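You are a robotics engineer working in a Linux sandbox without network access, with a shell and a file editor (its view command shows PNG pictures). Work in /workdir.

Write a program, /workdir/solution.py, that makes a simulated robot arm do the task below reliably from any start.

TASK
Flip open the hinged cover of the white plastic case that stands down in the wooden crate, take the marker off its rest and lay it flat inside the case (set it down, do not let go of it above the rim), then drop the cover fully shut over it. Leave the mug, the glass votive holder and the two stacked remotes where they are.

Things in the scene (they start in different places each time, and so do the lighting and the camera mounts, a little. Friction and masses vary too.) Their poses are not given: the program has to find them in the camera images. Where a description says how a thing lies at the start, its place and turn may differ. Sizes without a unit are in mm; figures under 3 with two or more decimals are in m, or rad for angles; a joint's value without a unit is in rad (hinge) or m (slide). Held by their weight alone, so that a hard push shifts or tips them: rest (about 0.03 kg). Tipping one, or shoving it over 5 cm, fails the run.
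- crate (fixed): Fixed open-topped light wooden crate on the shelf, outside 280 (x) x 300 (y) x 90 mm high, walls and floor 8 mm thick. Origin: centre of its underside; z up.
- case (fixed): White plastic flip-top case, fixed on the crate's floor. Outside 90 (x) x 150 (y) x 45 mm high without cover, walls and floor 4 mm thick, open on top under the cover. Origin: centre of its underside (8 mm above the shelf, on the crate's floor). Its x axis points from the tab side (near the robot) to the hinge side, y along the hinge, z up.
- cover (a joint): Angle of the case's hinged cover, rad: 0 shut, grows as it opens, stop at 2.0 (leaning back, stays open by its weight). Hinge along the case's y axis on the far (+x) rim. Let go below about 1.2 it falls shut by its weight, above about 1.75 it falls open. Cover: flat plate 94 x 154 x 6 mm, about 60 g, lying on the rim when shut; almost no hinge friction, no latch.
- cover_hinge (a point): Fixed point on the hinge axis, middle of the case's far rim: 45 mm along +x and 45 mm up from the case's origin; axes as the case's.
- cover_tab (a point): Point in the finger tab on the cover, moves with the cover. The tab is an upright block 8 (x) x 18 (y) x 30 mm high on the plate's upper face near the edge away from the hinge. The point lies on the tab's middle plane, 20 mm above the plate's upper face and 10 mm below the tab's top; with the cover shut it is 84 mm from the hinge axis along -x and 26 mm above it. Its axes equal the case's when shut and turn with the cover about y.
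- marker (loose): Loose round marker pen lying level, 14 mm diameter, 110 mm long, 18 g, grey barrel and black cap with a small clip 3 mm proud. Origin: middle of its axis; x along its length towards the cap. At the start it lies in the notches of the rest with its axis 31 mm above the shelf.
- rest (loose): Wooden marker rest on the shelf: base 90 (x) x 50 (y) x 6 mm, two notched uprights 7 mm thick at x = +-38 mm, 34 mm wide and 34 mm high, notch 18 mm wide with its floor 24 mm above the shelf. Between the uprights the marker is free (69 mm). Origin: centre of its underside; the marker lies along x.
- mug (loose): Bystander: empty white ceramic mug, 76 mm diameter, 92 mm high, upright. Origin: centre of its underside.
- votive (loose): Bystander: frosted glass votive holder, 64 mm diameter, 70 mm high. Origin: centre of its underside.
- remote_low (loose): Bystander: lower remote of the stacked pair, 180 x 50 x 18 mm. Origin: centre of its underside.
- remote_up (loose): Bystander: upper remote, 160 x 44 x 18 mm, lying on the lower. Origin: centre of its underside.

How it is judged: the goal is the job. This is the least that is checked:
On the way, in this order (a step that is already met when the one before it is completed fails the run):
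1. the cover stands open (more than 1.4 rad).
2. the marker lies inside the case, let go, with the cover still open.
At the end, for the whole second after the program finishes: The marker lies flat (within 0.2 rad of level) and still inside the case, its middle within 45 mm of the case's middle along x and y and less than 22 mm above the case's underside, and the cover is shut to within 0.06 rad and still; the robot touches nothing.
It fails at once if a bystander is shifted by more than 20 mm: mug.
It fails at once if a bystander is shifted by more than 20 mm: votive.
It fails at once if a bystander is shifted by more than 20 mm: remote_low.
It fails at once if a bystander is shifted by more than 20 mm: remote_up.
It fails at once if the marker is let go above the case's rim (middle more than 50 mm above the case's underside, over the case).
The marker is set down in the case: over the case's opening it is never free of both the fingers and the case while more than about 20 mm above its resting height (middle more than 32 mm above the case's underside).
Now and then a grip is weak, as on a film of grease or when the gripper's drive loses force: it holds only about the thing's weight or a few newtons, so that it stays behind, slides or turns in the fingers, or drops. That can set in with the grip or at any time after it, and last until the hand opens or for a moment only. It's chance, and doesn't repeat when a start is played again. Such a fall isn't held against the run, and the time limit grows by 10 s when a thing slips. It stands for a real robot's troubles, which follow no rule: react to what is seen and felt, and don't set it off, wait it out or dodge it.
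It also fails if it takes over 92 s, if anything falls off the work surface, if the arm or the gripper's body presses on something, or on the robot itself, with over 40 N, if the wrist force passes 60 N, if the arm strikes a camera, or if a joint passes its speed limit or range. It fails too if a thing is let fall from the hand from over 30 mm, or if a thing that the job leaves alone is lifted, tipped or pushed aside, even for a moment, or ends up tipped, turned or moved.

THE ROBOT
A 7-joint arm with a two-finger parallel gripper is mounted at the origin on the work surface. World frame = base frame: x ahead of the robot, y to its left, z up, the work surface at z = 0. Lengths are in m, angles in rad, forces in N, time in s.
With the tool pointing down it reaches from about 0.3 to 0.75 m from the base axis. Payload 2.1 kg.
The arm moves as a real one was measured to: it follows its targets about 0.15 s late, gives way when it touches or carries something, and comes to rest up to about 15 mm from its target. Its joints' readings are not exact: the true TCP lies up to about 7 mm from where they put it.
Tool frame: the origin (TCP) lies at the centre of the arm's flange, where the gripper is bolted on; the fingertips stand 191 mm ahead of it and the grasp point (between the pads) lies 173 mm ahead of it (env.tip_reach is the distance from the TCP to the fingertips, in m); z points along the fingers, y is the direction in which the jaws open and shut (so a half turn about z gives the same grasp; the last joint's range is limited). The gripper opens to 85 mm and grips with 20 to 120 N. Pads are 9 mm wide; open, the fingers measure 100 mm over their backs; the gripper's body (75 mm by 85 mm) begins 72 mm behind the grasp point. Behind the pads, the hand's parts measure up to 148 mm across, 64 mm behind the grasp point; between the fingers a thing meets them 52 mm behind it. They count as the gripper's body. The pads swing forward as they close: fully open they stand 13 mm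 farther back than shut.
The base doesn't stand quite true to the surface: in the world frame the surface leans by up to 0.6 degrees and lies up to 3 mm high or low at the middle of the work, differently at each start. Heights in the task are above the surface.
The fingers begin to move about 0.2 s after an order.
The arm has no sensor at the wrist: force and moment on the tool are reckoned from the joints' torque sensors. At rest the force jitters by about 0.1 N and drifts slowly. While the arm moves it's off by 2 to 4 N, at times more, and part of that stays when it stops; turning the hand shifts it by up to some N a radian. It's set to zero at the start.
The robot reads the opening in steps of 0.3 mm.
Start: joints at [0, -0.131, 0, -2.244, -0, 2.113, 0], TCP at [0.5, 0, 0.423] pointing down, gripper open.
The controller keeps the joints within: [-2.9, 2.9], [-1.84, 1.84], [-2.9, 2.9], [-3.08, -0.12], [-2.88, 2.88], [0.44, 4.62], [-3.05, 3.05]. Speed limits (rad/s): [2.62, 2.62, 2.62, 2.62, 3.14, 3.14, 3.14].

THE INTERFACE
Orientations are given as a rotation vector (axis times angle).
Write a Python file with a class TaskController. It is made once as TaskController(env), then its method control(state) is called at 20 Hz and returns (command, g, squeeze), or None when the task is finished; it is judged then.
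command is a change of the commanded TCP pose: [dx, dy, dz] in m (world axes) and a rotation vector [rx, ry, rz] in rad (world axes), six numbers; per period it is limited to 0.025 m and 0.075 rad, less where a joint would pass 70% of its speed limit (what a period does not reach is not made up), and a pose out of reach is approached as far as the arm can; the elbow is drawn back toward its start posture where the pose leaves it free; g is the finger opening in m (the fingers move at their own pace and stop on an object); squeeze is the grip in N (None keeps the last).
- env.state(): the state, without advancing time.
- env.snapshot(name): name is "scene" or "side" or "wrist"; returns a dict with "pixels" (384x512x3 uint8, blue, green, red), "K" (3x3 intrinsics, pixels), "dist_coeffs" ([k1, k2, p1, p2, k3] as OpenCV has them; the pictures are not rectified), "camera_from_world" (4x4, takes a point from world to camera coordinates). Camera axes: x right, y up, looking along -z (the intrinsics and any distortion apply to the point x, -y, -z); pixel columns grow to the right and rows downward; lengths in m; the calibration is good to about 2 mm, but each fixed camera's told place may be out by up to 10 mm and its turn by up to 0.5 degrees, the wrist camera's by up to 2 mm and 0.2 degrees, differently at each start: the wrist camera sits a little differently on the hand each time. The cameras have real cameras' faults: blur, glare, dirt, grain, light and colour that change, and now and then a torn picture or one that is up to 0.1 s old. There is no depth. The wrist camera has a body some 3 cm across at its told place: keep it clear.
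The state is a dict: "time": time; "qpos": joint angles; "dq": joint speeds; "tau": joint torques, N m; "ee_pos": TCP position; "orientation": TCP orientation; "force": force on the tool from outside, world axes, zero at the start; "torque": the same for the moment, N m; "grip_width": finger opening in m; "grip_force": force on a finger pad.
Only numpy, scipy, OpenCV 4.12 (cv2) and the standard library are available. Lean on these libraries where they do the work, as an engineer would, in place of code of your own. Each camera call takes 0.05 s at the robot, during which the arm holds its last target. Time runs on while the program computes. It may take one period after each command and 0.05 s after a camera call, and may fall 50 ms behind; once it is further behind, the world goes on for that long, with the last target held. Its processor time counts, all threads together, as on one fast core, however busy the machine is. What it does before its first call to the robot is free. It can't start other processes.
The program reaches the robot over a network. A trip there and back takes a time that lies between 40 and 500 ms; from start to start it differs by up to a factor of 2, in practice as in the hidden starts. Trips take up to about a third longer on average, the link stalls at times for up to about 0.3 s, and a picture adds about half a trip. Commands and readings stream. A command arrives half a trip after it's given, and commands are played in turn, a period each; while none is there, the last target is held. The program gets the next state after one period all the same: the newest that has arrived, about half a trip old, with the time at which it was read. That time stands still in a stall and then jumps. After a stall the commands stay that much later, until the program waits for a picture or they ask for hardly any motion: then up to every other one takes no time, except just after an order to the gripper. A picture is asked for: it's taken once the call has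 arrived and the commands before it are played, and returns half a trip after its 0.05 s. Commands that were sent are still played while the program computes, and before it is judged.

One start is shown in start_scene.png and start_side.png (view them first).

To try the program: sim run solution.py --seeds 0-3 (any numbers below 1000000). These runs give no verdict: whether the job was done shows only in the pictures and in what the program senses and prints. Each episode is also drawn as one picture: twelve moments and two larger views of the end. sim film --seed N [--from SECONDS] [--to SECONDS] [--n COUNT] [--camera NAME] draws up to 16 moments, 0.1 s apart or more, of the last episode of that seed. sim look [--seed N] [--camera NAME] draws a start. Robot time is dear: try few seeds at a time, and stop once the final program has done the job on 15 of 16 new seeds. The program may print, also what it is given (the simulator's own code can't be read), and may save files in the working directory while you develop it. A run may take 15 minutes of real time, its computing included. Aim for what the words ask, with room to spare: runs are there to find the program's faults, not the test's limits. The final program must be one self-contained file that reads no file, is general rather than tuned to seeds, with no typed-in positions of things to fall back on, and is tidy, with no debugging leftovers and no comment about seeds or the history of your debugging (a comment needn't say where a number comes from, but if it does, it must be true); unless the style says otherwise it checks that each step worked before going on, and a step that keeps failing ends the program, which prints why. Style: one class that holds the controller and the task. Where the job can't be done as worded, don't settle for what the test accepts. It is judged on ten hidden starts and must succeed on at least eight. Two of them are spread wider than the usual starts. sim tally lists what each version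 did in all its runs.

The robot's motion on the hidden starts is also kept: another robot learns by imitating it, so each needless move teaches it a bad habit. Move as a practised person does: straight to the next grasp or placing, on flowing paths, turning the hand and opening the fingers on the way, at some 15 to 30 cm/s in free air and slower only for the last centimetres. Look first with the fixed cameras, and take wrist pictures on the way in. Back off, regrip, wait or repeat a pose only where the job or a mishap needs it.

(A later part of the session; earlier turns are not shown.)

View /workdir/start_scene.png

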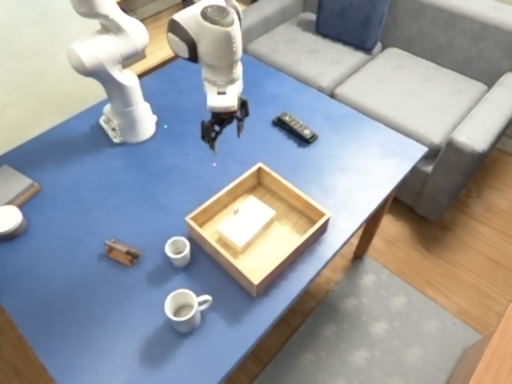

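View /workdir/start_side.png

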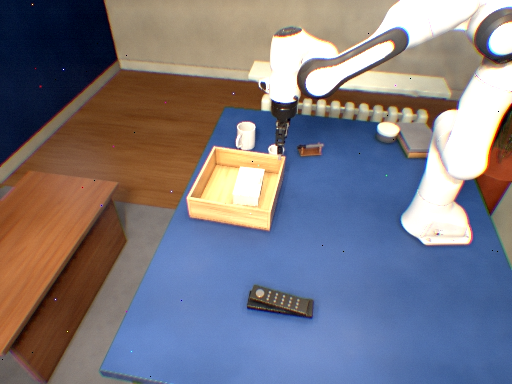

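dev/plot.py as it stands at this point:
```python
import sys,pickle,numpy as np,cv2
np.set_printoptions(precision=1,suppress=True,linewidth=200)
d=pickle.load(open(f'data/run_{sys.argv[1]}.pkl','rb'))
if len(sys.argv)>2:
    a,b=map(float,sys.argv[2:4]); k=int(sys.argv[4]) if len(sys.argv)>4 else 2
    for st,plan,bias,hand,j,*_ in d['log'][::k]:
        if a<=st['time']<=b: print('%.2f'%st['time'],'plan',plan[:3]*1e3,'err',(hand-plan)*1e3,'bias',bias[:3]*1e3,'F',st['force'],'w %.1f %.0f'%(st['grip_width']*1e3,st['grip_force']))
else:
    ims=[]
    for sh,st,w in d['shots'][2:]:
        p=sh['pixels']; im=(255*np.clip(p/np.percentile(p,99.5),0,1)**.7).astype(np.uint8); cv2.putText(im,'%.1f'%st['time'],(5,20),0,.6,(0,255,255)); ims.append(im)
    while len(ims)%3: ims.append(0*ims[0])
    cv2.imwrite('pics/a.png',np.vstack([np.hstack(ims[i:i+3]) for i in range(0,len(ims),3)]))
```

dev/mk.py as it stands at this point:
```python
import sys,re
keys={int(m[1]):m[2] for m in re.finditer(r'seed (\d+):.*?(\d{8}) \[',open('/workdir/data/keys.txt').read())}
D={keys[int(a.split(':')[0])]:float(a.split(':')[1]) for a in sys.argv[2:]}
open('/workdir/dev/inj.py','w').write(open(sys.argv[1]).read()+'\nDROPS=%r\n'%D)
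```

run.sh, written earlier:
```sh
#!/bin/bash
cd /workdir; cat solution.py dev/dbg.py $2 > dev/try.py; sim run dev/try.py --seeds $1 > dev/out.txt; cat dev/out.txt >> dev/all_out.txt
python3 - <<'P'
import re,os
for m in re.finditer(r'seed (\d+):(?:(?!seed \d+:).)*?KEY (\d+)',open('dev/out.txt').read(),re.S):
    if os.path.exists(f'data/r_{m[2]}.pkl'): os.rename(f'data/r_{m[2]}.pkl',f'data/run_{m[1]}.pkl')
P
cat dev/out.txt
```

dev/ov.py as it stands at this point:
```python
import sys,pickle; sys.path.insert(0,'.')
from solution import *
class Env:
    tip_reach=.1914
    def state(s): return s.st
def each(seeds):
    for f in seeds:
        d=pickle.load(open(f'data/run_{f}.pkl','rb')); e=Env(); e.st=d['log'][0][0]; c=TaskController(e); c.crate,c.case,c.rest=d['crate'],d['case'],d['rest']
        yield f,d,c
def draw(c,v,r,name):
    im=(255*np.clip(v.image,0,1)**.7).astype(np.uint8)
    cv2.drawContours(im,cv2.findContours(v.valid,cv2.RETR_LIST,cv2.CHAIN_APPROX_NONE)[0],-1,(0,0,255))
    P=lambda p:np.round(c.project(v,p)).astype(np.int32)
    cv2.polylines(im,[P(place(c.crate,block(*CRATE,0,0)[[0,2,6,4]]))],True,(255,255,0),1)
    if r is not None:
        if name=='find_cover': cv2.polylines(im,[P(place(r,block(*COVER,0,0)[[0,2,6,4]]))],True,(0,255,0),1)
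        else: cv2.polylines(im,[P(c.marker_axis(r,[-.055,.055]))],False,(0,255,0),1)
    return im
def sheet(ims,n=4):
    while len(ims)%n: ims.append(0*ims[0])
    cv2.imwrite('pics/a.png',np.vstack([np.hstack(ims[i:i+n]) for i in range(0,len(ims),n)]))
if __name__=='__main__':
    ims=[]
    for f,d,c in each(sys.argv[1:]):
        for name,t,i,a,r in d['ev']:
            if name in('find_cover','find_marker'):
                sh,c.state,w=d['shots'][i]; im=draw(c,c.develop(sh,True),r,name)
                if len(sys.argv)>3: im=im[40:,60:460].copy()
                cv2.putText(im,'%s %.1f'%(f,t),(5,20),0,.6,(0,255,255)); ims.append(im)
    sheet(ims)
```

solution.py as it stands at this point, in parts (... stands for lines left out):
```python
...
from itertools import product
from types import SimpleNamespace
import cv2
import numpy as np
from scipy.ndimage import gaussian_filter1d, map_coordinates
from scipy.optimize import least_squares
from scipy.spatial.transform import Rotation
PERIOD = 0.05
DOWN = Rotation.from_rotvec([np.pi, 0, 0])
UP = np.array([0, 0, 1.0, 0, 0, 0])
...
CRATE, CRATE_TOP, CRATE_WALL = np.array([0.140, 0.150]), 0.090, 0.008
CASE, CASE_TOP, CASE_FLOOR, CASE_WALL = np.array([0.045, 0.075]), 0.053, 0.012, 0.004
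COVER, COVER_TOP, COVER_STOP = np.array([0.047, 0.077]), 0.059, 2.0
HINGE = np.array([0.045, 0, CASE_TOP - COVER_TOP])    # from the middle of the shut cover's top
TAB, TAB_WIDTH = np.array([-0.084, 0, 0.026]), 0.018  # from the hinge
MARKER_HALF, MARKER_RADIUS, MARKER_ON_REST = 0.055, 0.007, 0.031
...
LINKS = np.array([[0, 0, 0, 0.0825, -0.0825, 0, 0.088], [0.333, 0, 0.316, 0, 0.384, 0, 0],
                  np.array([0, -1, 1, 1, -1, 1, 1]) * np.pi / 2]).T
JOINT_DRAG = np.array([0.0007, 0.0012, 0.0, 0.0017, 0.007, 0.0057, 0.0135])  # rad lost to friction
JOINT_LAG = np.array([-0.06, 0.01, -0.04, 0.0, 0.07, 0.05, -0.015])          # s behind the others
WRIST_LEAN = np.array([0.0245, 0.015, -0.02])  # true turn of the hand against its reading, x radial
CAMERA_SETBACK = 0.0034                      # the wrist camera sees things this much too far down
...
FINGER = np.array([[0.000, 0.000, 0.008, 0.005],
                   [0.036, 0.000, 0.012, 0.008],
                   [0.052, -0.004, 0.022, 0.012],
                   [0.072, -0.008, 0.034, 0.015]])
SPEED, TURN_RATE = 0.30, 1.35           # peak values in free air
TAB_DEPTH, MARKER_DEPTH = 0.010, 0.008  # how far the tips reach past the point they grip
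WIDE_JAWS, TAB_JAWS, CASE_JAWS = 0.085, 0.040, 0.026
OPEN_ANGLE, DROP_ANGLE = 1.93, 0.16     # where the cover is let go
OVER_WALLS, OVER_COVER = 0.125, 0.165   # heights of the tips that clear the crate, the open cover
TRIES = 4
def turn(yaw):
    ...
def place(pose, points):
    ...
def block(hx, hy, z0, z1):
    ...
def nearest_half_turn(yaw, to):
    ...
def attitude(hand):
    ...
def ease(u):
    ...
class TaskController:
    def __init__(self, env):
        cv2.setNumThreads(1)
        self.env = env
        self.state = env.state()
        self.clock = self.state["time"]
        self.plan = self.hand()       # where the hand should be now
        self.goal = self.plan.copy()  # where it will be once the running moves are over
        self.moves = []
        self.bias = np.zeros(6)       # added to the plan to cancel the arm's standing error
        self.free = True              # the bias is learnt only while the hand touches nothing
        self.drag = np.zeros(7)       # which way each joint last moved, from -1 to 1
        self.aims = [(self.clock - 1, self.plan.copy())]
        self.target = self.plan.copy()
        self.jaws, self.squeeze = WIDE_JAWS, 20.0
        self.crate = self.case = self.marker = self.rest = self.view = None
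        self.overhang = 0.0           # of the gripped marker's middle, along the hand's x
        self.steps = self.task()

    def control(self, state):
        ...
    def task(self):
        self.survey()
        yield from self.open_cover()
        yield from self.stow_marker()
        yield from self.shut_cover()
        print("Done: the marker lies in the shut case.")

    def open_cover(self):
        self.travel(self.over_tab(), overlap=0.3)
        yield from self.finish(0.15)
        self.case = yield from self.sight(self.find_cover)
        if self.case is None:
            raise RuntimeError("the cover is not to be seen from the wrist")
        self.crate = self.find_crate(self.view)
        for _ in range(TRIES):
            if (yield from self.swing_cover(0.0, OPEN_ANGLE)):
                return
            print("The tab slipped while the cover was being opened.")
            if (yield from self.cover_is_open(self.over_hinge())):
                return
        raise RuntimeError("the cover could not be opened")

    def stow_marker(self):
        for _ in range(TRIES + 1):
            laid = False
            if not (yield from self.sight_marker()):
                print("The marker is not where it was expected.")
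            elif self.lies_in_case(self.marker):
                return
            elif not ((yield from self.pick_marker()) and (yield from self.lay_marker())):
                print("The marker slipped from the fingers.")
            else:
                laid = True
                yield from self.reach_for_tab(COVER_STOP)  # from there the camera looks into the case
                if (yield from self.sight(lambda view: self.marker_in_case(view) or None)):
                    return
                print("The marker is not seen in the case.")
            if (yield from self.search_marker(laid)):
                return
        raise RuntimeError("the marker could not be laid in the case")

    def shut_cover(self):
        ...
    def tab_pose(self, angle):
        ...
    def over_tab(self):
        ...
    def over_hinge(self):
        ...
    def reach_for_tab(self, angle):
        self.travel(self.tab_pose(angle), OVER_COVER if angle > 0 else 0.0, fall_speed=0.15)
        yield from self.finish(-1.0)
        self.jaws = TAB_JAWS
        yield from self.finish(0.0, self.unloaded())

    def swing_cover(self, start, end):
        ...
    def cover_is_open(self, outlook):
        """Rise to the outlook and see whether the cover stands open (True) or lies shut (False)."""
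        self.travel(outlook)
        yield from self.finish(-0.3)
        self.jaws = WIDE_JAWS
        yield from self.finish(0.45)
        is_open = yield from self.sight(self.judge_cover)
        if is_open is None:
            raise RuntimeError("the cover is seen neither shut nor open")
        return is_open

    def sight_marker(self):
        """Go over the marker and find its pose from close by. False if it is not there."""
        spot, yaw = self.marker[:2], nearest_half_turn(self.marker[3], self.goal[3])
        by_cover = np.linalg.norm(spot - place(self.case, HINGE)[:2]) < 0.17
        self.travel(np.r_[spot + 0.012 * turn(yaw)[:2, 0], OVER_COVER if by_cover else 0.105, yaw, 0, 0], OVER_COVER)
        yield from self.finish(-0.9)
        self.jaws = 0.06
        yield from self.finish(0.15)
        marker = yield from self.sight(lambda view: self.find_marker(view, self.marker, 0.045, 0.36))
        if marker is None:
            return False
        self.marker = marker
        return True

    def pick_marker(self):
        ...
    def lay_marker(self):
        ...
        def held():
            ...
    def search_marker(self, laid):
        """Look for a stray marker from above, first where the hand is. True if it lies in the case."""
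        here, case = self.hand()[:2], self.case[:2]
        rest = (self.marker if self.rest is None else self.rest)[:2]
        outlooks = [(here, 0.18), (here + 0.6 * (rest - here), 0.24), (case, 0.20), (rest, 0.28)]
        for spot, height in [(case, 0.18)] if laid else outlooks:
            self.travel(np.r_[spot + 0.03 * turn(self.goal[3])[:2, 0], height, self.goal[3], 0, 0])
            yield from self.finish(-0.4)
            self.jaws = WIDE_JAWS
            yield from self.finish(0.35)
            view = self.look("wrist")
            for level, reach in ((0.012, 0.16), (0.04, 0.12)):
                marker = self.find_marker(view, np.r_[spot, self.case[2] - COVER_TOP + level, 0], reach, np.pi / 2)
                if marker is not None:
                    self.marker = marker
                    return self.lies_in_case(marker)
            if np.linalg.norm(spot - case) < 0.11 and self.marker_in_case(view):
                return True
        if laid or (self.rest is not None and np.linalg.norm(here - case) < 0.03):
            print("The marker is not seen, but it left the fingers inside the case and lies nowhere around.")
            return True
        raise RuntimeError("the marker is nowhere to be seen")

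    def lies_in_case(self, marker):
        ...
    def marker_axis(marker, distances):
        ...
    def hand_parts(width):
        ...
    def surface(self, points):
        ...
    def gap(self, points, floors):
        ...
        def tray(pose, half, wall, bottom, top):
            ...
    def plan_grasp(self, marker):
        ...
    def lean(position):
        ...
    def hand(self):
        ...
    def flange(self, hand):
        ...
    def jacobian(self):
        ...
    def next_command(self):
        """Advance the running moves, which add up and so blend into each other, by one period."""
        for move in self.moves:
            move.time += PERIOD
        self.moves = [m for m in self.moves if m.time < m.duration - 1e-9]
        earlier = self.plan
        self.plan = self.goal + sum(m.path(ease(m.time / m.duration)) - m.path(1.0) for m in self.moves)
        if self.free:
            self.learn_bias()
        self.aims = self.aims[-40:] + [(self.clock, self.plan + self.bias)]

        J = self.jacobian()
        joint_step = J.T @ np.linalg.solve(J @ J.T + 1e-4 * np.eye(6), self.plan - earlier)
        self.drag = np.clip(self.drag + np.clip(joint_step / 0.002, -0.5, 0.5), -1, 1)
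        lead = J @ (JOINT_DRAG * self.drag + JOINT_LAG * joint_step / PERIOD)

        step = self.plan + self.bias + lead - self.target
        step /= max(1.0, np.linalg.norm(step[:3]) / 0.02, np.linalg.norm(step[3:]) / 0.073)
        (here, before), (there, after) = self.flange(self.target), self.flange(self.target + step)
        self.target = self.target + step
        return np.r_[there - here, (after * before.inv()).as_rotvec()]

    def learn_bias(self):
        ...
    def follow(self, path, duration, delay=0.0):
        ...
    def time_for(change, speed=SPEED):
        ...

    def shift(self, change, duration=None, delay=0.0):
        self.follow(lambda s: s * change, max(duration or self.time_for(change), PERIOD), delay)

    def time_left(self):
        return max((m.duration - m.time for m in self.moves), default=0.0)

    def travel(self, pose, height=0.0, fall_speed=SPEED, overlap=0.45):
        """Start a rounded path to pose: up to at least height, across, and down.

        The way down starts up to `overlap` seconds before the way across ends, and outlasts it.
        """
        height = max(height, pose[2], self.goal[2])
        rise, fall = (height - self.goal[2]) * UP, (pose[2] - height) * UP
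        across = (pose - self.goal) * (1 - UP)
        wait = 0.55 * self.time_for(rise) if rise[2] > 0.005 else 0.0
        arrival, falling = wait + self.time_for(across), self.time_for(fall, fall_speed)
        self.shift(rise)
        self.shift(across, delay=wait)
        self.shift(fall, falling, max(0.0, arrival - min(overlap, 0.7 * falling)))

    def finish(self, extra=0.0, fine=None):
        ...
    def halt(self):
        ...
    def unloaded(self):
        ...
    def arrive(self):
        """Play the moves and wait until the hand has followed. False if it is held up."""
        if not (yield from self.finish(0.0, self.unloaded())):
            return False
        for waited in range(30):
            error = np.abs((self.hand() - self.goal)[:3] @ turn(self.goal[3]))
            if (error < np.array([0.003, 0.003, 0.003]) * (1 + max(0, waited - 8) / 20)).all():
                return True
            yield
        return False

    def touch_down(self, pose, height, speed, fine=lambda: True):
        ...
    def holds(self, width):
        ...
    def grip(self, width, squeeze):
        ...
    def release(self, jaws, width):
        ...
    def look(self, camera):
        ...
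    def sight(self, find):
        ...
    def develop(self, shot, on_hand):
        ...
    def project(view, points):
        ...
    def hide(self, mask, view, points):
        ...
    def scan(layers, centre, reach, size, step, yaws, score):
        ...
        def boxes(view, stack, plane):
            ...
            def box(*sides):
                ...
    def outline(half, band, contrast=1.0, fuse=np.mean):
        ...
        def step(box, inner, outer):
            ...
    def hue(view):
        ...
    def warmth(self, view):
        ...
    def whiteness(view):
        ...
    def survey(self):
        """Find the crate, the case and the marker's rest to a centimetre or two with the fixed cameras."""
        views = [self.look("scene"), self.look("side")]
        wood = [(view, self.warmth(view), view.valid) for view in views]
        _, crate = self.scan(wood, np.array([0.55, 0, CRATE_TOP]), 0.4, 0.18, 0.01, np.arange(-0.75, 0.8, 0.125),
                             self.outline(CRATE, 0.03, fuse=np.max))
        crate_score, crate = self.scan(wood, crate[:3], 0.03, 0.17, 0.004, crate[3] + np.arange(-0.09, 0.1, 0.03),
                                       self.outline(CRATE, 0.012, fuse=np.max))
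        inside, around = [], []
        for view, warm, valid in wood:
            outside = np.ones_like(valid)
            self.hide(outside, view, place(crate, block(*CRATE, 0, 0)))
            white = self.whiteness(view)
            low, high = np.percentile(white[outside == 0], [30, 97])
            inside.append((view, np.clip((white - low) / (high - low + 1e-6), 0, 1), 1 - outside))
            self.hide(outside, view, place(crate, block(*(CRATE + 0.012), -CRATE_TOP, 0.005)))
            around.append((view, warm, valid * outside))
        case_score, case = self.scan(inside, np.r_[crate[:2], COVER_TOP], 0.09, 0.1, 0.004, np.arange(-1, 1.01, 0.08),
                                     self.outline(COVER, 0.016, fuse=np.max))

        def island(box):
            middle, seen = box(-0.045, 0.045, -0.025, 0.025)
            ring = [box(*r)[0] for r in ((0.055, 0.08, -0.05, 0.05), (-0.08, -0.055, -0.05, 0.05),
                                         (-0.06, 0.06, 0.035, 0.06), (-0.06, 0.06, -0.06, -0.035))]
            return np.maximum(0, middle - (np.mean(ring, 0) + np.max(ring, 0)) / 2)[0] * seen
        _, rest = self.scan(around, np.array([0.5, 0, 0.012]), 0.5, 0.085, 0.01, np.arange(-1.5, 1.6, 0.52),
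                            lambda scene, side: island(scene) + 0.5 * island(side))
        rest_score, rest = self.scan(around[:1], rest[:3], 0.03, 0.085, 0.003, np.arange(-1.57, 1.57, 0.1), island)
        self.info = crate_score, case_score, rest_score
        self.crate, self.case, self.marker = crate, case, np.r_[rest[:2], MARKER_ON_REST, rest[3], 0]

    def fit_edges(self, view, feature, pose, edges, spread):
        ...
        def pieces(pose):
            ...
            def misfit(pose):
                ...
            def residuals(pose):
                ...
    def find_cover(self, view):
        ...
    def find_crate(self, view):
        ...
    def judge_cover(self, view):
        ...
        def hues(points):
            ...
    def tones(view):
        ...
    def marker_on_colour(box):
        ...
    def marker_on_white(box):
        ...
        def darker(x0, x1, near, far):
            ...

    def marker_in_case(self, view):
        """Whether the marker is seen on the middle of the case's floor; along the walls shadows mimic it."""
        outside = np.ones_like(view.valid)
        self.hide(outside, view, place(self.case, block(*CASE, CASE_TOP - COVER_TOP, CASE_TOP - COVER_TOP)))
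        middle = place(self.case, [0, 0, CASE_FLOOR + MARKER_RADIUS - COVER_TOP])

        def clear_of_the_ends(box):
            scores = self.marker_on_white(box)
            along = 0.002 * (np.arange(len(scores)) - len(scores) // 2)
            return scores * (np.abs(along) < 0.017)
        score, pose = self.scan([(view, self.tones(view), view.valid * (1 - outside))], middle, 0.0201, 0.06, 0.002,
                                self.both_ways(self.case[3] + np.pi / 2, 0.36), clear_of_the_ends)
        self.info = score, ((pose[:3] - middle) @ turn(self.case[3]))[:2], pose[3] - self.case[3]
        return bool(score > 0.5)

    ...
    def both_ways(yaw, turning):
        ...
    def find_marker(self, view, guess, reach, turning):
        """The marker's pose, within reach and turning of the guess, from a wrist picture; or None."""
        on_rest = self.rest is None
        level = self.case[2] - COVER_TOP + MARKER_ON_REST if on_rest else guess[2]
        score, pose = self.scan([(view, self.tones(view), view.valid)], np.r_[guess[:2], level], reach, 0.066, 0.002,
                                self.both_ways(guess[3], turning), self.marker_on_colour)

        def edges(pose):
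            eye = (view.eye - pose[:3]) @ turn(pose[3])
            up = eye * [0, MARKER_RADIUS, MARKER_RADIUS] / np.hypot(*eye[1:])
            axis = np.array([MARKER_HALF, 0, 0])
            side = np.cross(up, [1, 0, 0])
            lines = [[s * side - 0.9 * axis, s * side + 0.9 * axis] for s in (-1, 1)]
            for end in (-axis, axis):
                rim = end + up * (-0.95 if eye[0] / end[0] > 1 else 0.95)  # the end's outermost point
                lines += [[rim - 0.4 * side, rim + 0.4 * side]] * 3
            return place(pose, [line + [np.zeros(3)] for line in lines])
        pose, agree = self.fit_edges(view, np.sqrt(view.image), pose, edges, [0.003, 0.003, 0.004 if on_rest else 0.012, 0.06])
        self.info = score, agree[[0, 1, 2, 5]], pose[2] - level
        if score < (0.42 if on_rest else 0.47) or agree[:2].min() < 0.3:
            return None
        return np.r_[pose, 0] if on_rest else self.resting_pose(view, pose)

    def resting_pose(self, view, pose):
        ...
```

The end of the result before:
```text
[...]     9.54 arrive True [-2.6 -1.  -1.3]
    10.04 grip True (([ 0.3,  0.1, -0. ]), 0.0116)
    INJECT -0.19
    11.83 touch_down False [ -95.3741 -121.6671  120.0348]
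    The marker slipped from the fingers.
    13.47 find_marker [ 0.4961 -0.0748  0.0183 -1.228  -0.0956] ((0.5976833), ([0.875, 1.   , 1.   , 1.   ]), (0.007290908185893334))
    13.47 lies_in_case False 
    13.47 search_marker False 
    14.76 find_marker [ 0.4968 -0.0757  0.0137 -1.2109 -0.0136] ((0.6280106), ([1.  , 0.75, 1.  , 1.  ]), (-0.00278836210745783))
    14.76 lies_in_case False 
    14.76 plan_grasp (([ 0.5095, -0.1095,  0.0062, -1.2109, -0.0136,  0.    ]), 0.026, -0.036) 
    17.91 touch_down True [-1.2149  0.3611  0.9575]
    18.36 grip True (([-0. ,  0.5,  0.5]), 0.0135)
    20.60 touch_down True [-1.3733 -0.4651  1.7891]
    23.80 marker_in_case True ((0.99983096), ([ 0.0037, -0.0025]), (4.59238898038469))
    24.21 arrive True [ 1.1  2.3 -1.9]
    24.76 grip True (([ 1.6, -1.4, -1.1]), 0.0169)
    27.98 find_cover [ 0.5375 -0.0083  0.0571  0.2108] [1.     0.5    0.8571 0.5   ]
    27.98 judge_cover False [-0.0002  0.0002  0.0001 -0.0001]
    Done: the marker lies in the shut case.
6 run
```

```bash
cd /workdir; cat > dev/rec.py <<'E'
import sys; sys.path.insert(0,'dev')
from ov import *
ims=[]
for f,d,c in each(sys.argv[1:]):
    seen={}
    for name,t,i,a,r in d['ev']:
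        if name in('find_marker','marker_in_case'): 
            if i not in seen or (name=='find_marker' and r is not None): seen[i]=(t,r if name=='find_marker' else None)
    for i,(t,r) in list(seen.items())[1:]:
        sh,c.state,w=d['shots'][i]; im=draw(c,c.develop(sh,True),r,''); cv2.putText(im,'%s %.1f'%(f,t),(5,20),0,.6,(0,255,255)); ims.append(im[:330])
sheet(ims,4)
E
python3 dev/rec.py 17 18 19 20 21 22; python3 dev/plot.py 19 11.8 13.8 1 | cut -c1-100
```

View /workdir/pics/a.png

```text
11.92 plan [573.9 107.  125. ] err [-24.6 -97.8   1.6 372.5  13.4  -5.2] bias [-1.8  0.3  2.6] F [ 0
11.92 plan [575.7 117.4 124.3] err [ -26.3 -108.2    2.3  409.9   13.4   -5.2] bias [-1.8  0.3  2.5]
11.92 plan [577.1 126.2 121.5] err [ -27.8 -117.     5.1  441.2   13.4   -5.2] bias [-1.8  0.3  2.3]
12.11 plan [577.1 126.2 121.9] err [-24.  -91.4   5.5 327.5   8.6  -3.4] bias [-1.8  0.3  2.1] F [ 0
12.15 plan [577.1 126.2 124.7] err [-22.4 -88.3   2.8 295.5   8.5  -2.3] bias [-1.7  0.3  1.8] F [ 1
12.20 plan [577.1 126.2 130.7] err [-19.9 -80.2  -2.9 252.9   8.7  -0.1] bias [-1.7  0.3  1.7] F [ 1
12.25 plan [577.1 126.2 138.4] err [-16.9 -67.1 -10.3 209.2   9.8   2.7] bias [-1.7  0.3  1.5] F [ 0
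12.29 plan [577.1 126.2 146.3] err [-14.5 -53.3 -18.1 173.5  11.3   5.2] bias [-1.7  0.3  1.2] F [ 1
12.36 plan [577.1 126.2 154.2] err [-11.  -29.7 -26.3 120.1  13.    8.7] bias [-1.6  0.3  1.2] F [ 1
12.41 plan [577.1 126.  162.1] err [ -8.9 -13.6 -35.2  84.9  12.5  10.3] bias [-1.3  0.3  1.2] F [ 1
12.45 plan [576.7 124.2 169.9] err [ -7.3  -0.6 -44.2  63.5  12.5  10.6] bias [-0.5  0.3  1.1] F [ 3
12.48 plan [575.8 119.6 176.1] err [ -5.8  10.9 -51.6  51.7  13.   10.2] bias [0.3 0.3 1.1] F [ 2.1 
12.55 plan [574.1 111.9 179.4] err [ -3.7  25.2 -55.5  38.1  12.9   6.4] bias [ 1.  -1.3  1.2] F [ 0
12.60 plan [572.  101.7 180. ] err [ -1.   34.7 -54.1  33.5  11.4   2.7] bias [ 1.6 -2.5  1.2] F [-0
12.65 plan [569.6  90.5 180. ] err [  3.1  42.9 -49.3  28.4   9.4   0.7] bias [ 1.7 -2.6  1.2] F [ 1
12.70 plan [567.2  79.3 180. ] err [  7.6  51.  -42.3  22.7   7.6   0.2] bias [ 1.6 -2.6  1.2] F [ 0
12.74 plan [564.9  68.  180. ] err [ 11.6  60.2 -35.2  19.    6.2   0.4] bias [ 1.3 -2.6  1.2] F [ 0
12.81 plan [562.5  56.8 180. ] err [ 15.5  69.7 -22.4  15.9   4.3   1.7] bias [ 1.2 -2.6  1.2] F [ 3
12.86 plan [560.1  45.5 180. ] err [ 18.3  80.4 -12.9  14.9   3.3   3.9] bias [ 1.1 -2.6  1.2] F [ 1
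12.90 plan [557.7  34.3 180. ] err [20.7 90.6 -6.  13.3  2.8  7.1] bias [ 1.1 -2.6  1.2] F [0.5 2.8 
12.96 plan [555.5  23.5 180. ] err [23.  97.2  1.1  9.7  1.8 11.9] bias [ 1.1 -2.6  1.1] F [ 1.3  4.
13.01 plan [553.6  14.5 180. ] err [24.8 99.   4.4  8.2  0.5 15.1] bias [ 1.1 -2.6  0.8] F [ 0.6  3.
13.05 plan [552.3   8.4 180. ] err [25.3 96.3  5.   7.4 -1.3 14.7] bias [ 1.1 -2.6  0.1] F [ 1.3  4.
13.10 plan [551.7   5.5 180. ] err [23.9 86.3  3.9  6.5 -4.3 10.7] bias [ 1.1 -2.6 -0.3] F [ 1.8  2.
13.15 plan [551.5   4.8 180. ] err [21.4 72.7  2.   5.8 -7.3  5. ] bias [ 1.1 -2.6 -0.4] F [ 2.4  2.
13.20 plan [551.5   4.8 180. ] err [18.5 58.3  0.2  5.4 -9.8 -0.8] bias [ 1.1 -2.6 -0.2] F [ 3.4 -0.
13.25 plan [551.5   4.8 180. ] err [ 15.5  45.   -1.1   5.2 -11.2  -5.7] bias [ 1.  -2.6  0.1] F [ 1
13.31 plan [551.5   4.8 180. ] err [ 12.1  30.8  -1.6   5.3 -11.8  -9.7] bias [ 1.  -2.6  0.5] F [ 1
13.35 plan [551.5   4.8 180. ] err [  9.8  21.5  -1.6   5.2 -12.3 -11.6] bias [ 1.  -2.6  0.8] F [ 1
13.40 plan [551.5   4.8 180. ] err [  7.2  11.2  -1.4   4.4 -12.9 -13.3] bias [ 0.9 -2.6  0.9] F [-0
13.45 plan [551.5   4.8 180. ] err [  4.8   2.4  -1.3   2.8 -13.3 -14.8] bias [ 0.5 -2.6  0.9] F [ 1
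13.49 plan [551.5   4.8 180. ] err [  3.2  -3.3  -1.4   1.2 -13.6 -16. ] bias [ 0.2 -2.6  1. ] F [ 0
13.49 plan [551.5   4.8 180. ] err [  3.2  -3.3  -1.4   1.2 -13.6 -16. ] bias [-0.1 -2.6  1. ] F [ 0
13.60 plan [551.6   5.  180. ] err [  1.2  -6.1  -1.7   0.9 -13.2 -17.8] bias [-0.3 -1.7  1.2] F [-0
```

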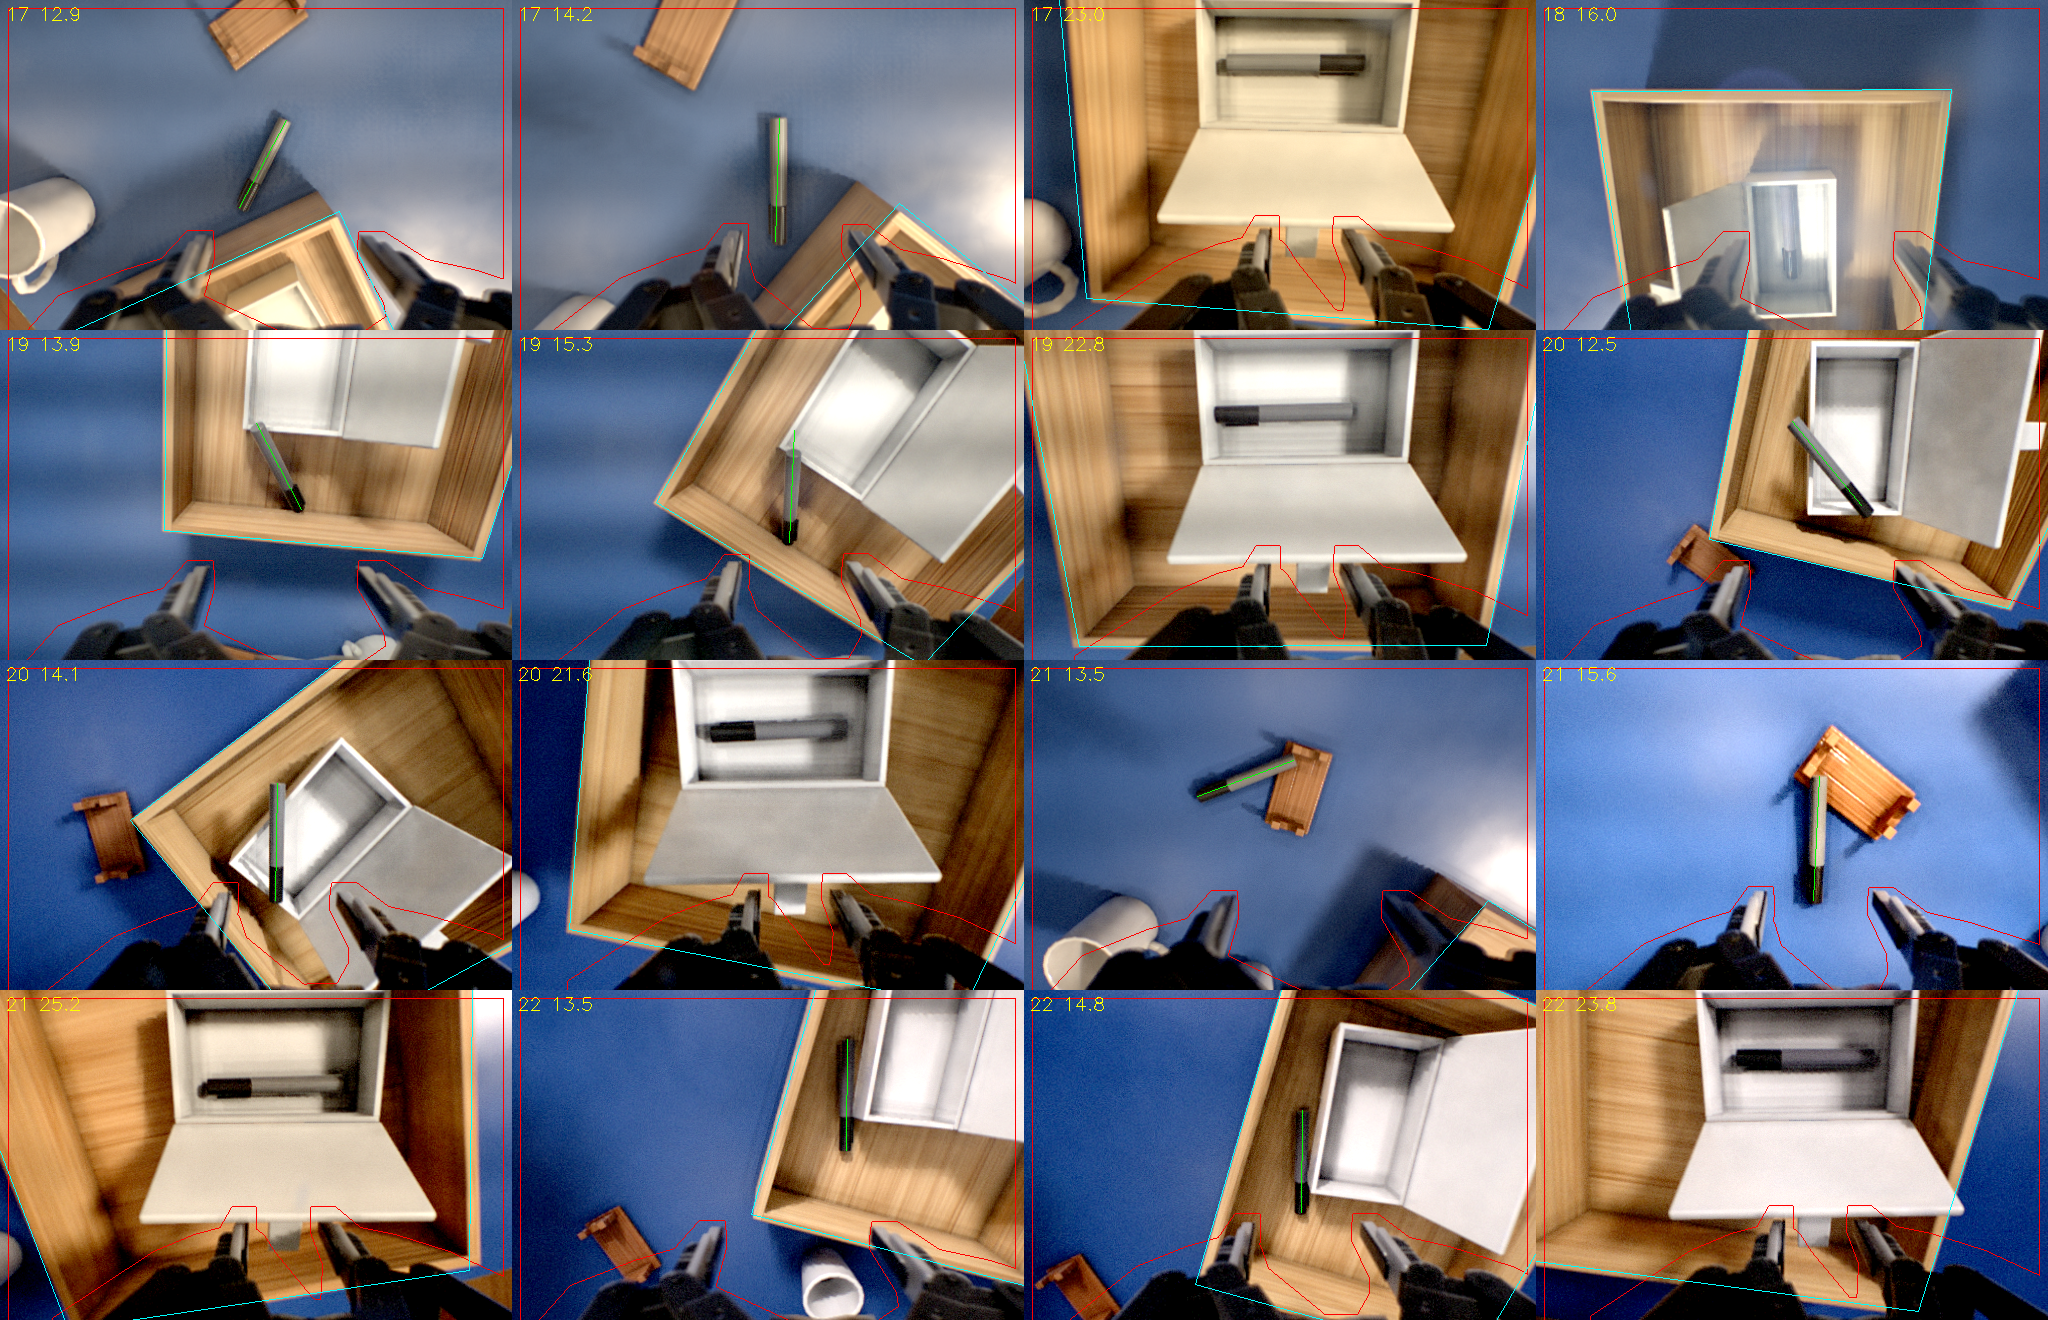

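```bash
cd /workdir; python3 - <<'E'
import pickle,numpy as np
for f in (19,20):
    L=pickle.load(open(f'data/run_{f}.pkl','rb'))['log']; dq=np.array([l[0]['dq'] for l in L])/[2.62,2.62,2.62,2.62,3.14,3.14,3.14]
    i,j=np.unravel_index(np.abs(dq).argmax(),dq.shape); print(f,L[i][0]['time'],j,dq[i-4:i+4,j].round(2))
s=open('solution.py').read()
def rep(a,b):
    global s
    assert s.count(a)==1,a
    s=s.replace(a,b)
def sub(a,b,new):
    global s
    i=s.index(a); j=s.index(b,i); s=s[:i]+new+s[j:]
rep("self.travel(self.over_tab(), overlap=0.3)","self.shift(self.over_tab() - self.goal)")
rep('''def travel(self, pose, height=0.0, fall_speed=SPEED, overlap=0.45):
        """Start a rounded path to pose: up to at least height, across, and down.

        The way down starts up to `overlap` seconds before the way across ends, and outlasts it.
        """''','''def travel(self, pose, height=0.0, fall_speed=SPEED):
        """Start a rounded path to pose: up to at least height, across, and down."""''')
rep("min(overlap, 0.7","min(0.45, 0.7")
rep('''        self.travel(outlook)
        yield from self.finish(-0.3)
        self.jaws = WIDE_JAWS
        yield from self.finish(0.45)
''','''        self.jaws = TAB_JAWS
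        self.travel(outlook)
        yield from self.finish(0.15)
''')
rep("spot, yaw = self.marker[:2], nearest_half_turn(self.marker[3], self.goal[3])","spot = self.marker[:2]\n        yaw = nearest_half_turn(self.marker[3], np.clip(self.goal[3], -0.6, 0.6))  # within the last joint's range")
rep("self.case[2] - COVER_TOP + level, 0], reach","self.case[2] - COVER_TOP + level, 0, 0], reach")
sub("        level = self.case[2] - COVER_TOP + MARKER_ON_REST if","                                self.both_ways(guess",'''        if on_rest:
            guess = np.r_[guess[:2], self.case[2] - COVER_TOP + MARKER_ON_REST, guess[3], 0]
        rays = self.marker_axis(guess, [-MARKER_HALF, MARKER_HALF]) - view.eye
        rays /= -rays[:, 2:]
        lookalike = view.eye + rays.mean(0) * 2 * MARKER_HALF / np.linalg.norm(rays[1] - rays[0])  # were it level
        score, pose = self.scan([(view, self.tones(view), view.valid)], lookalike, reach, 0.066, 0.002,
''')
rep("pose[2] - level","pose[2] - lookalike[2]")
rep("if score < (0.42 if on_rest else 0.47) or agree[:2].min() < 0.3:","least_score, least_edge = (0.38, 0.5) if on_rest else (0.47, 0.3)\n        if score < least_score or agree[:2].min() < least_edge:")
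rep('''        """Whether the marker is seen on the middle of the case's floor; along the walls shadows mimic it."""''','''        """Whether the marker is seen on the case's floor. It must be plainer by the walls, where shadows mimic it."""''')
sub("        def clear_of_the_ends","        self.info = score, ((",'''        def weighted(box):
            scores = self.marker_on_white(box)
            offset = 0.002 * np.abs(np.arange(len(scores)) - len(scores) // 2)
            return scores * np.outer(np.where(offset < 0.021, 1, 0.57), offset < 0.017)
        score, pose = self.scan([(view, self.tones(view), view.valid * (1 - outside))], middle, 0.033, 0.06, 0.002,
                                self.both_ways(self.case[3] + np.pi / 2, 0.36), weighted)
''')
rep('''        self.survey()
''','''        if not any(self.survey() for _ in range(3)):
            raise RuntimeError("the crate, the case and the rest are not all to be seen")
''')
rep('''to a centimetre or two with the fixed cameras."""''','''roughly with the fixed cameras; True if all are plain."""''')
sub("        rest_score, rest = self.scan(around[:1]","        self.info = crate",'''        for layer in around:
            rest_score, rest = self.scan([layer], rest[:3], 0.03, 0.085, 0.003, np.arange(-1.57, 1.57, 0.1), island)
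            if rest_score > 0.25:
                break
''')
rep("MARKER_ON_REST, rest[3], 0]\n","MARKER_ON_REST, rest[3], 0]\n        return crate_score > 0.15 and case_score > 0.3 and rest_score > 0.25\n")
rep("        self.drag = np.zeros(7) ","        self.rates = np.zeros(7)      # the joint speeds that the plan asks for\n        self.drag = np.zeros(7) ")
rep("        lead = J @ (JOINT_DRAG * self.drag + JOINT_LAG * joint_step / PERIOD)","        self.rates += 0.6 * (joint_step / PERIOD - self.rates)\n        lead = J @ (JOINT_DRAG * self.drag + JOINT_LAG * self.rates)")
rep("(error < np.array([0.003, 0.003, 0.003]) * (1 + max(0, waited - 8) / 20)).all()","error.max() < 0.0035 * (1 + max(0, waited - 6) / 20)")
rep("error = np.abs((self.hand() - self.goal)[:3] @ turn(self.goal[3]))","error = np.abs(self.hand() - self.goal)[:3]")
open('solution.py','w').write(s)
E
cat > dev/tabslip.py <<'E'

_swing=TaskController.swing_cover
def _swing_slip(s,start,end):
    done=s.__dict__.setdefault('_done',set()); a=DROPS[s._key]; a=a if start==0 else 3.0-a*1.0 if a>1.1 else 1.93
    g=_swing(s,start,end); t=None if start not in done else 99; done.add(start); gripped=False
    while True:
        try: next(g)
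        except StopIteration as e: return e.value
        gripped=gripped or s.jaws==0.0
        p=(s.plan[:3]+[0,0,TAB_DEPTH]-place(s.case,HINGE))@turn(s.case[3]); ang=np.arctan2(p[2],-p[0])-np.arctan2(26,84)
        if t is None and gripped and s.moves and (ang>a if start==0 else ang<a): t=0; print('INJECT',ang)
        if t is not None and t<99:
            t+=1; s.jaws=0.03 if t<=5 else 0.0
            if t>5: t=99
        yield
TaskController.swing_cover=_swing_slip
E
python3 dev/mk.py dev/tabslip.py 12:0.1 13:1.0 14:1.55 23:1.75
dev/run.sh 12-14,23 dev/inj.py | grep -v -e release -e KEY -e printed -e drawn -e lies_in -e plan_gr | sed 's/np.float[0-9]*//g; s/array//g'
```

```text
19 19.0917 6 [0.46 0.56 0.64 0.69 0.71 0.68 0.6  0.47]
20 10.525 6 [0.43 0.52 0.56 0.59 0.6  0.6  0.59 0.59]
seed 12: ran (23.38 s, 0.05 s of it while the program computed)
  peaks (forces smoothed over 0.04 s; joint_speed as a share of its limit): {'wrist_N': 16.26, 'joint_speed': 0.41}
    0.31 survey True ((0.42605585), (0.58720255), (0.6486399))
    1.52 find_cover [ 0.4702  0.0671  0.0605 -0.2946] [0.9333 0.5    0.8571 0.5   ]
    2.33 arrive True [-2.7 -0.7 -0.3]
    2.97 grip True (([-0.8,  0.4, -1.6]), 0.0169)
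    INJECT 0.12077281340413326
    The tab slipped while the cover was being opened.
    4.86 find_cover [ 0.4695  0.067   0.0609 -0.295 ] [1. 1. 1. 1.]
    4.86 judge_cover False [-0.0008 -0.0001  0.0004 -0.0004]
    6.16 arrive True [-1.6  0.1  2.7]
    6.69 grip True (([-2. ,  0.3, -2. ]), 0.0169)
    11.41 find_marker [ 0.5938 -0.3102  0.037   0.077   0.    ] ((0.79772437), ([1., 1., 1., 1.]), (0.004510692905069724))
    12.51 arrive True [-0.7  2.8 -2.8]
    13.06 grip True (([ 0.4,  1.3, -1.5]), 0.0116)
    16.96 touch_down True [-4.0486  0.7294 -0.3562]
    20.05 marker_in_case True ((0.9341667890548706), ([-0.006,  0.006]), (1.5707963267948966))
    20.05 arrive True [-1.9  1.4 -1.1]
    20.59 grip True (([-0.8,  0.1, -2.4]), 0.0169)
    INJECT 1.8848590794489093
    The tab slipped while the cover was being shut.
    22.05 find_cover [ 0.4731  0.0695  0.0654 -0.2943] [1.     0.5    0.8462 0.875 ]
    22.05 judge_cover False [0.0029 0.0024 0.0049 0.0003]
    Done: the marker lies in the shut case.
seed 13: ran (25.27 s, 0.11 s of it while the program computed)
  peaks (forces smoothed over 0.04 s; joint_speed as a share of its limit): {'wrist_N': 13.1, 'joint_speed': 0.39}
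    0.27 survey True ((0.35344297), (0.5734546), (0.674318))
    1.63 find_cover [ 0.5537  0.1493  0.0585 -0.3285] [0.9333 0.5    0.8571 0.    ]
    2.38 arrive True [-2.6 -0.8 -0.5]
    2.93 grip True (([-0.4, -1.9, -3. ]), 0.0172)
    INJECT 1.0554687500000006
    The tab slipped while the cover was being opened.
    5.36 find_cover [ 0.5527  0.1485  0.0609 -0.327 ] [1. 1. 1. 1.]
    5.36 judge_cover False [-0.001  -0.0008  0.0024  0.0015]
    6.60 arrive True [-2.8  0.8  3.3]
    7.11 grip True (([-1.9, -2. , -1.9]), 0.0172)
    12.40 find_marker [ 0.4468 -0.3136  0.0315  0.5297  0.    ] ((0.75445086), ([0.9, 0.8, 1. , 1. ]), (0.00102965925649956))
    13.41 arrive True [-1.7  3.2  0.5]
    13.90 grip True (([-0.5,  0.2,  0.1]), 0.0116)
    18.06 touch_down True [-2.288  -0.2745  1.5901]
    21.32 marker_in_case True ((0.9831730723381042), ([ 0.   , -0.004]), (1.5707963267948966))
    21.32 arrive True [-3.2  0.  -2.2]
    21.85 grip True (([-0.5, -2.5, -1.6]), 0.0169)
    INJECT 1.8848590794489088
    The tab slipped while the cover was being shut.
    23.94 find_cover [ 0.5528  0.1485  0.0607 -0.3282] [1. 1. 1. 1.]
    23.94 judge_cover False [-0.0009 -0.0008  0.0022  0.0003]
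    Done: the marker lies in the shut case.
seed 14: ran (22.41 s, 0.06 s of it while the program computed)
  peaks (forces smoothed over 0.04 s; joint_speed as a share of its limit): {'wrist_N': 15.98, 'joint_speed': 0.42}
    0.31 survey True ((0.40373293), (0.59533805), (0.6646912))
    1.62 find_cover [0.6045 0.1206 0.0587 0.2128] [1.     1.     0.7143 0.75  ]
    2.64 arrive True [-3.3 -0.3 -3.2]
    3.20 grip True (([-0.8, -0. , -1.3]), 0.0169)
    INJECT 1.5952898665944333
    The tab slipped while the cover was being opened.
    5.92 find_cover [0.6058 0.1206 0.0483 0.2105] [1. 1. 0. 1.]
    5.92 judge_cover True (([ 0.0013,  0.    , -0.0103, -0.0023]), 152, (0.15685102), (0.08033595))
    9.03 find_marker [ 0.3755 -0.3209  0.0324 -0.9963  0.    ] ((0.78791434), ([1., 1., 1., 1.]), (0.0017029897678975184))
    10.12 arrive True [-2.4 -1.4  0.2]
    10.78 grip True (([-1.5, -0.2, -1.4]), 0.0116)
    14.82 touch_down True [-1.8387 -1.5159  0.7247]
    18.02 marker_in_case True ((0.9331163763999939), ([-0.0037, -0.0025]), (4.832388980384691))
    18.23 arrive True [-2.1  3.4 -2.3]
    18.77 grip True (([ 1. , -0.7,  0.3]), 0.0166)
    INJECT 1.424999999999999
    The tab slipped while the cover was being shut.
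    21.07 find_cover [0.6038 0.1203 0.0589 0.2092] [1. 1. 1. 1.]
    21.07 judge_cover False [-0.0007 -0.0003  0.0002 -0.0036]
    Done: the marker lies in the shut case.
seed 23: ran (22.97 s, 0.07 s of it while the program computed)
  peaks (forces smoothed over 0.04 s; joint_speed as a share of its limit): {'wrist_N': 13.81, 'joint_speed': 0.39}
    0.28 survey True ((0.4355981), (0.5948455), (0.694774))
    2.09 find_cover [ 0.4336  0.2479  0.0624 -0.2603] [1.     0.375  0.8571 0.5   ]
    2.85 arrive True [-1.  -0.6  0.6]
    3.41 grip True (([-0. ,  0. , -3.4]), 0.0169)
    INJECT 1.8092271865958671
    The tab slipped while the cover was being opened.
    6.29 find_cover [ 0.452   0.2431  0.0523 -0.2675] [0.7143 0.875  0.     0.875 ]
    6.29 judge_cover True (([ 0.0184, -0.0047, -0.0101, -0.0072]), 151, (0.055671554), (0.05794728))
    9.50 find_marker [ 0.5294 -0.2637  0.0369 -0.0099  0.    ] ((0.701192), ([1., 1., 1., 1.]), (0.002445373426646996))
    10.40 arrive True [-1.7  0.3  0.7]
    10.90 grip True (([ 0. ,  0.4, -2.1]), 0.0116)
    15.58 touch_down True [-3.2885 -0.5991 -1.6364]
    18.82 marker_in_case True ((0.9739403128623962), ([ 0.002, -0.008]), (1.5707963267948966))
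    18.82 arrive True [-1.8 -0.6 -1.4]
    19.36 grip True (([-0.7, -0.5, -2.5]), 0.0169)
    INJECT 1.1662499999999996
    The tab slipped while the cover was being shut.
    21.64 find_cover [ 0.4342  0.2477  0.0627 -0.2628] [1. 1. 1. 1.]
    21.64 judge_cover False [ 0.0006 -0.0001  0.0003 -0.0026]
    Done: the marker lies in the shut case.
4 run
```

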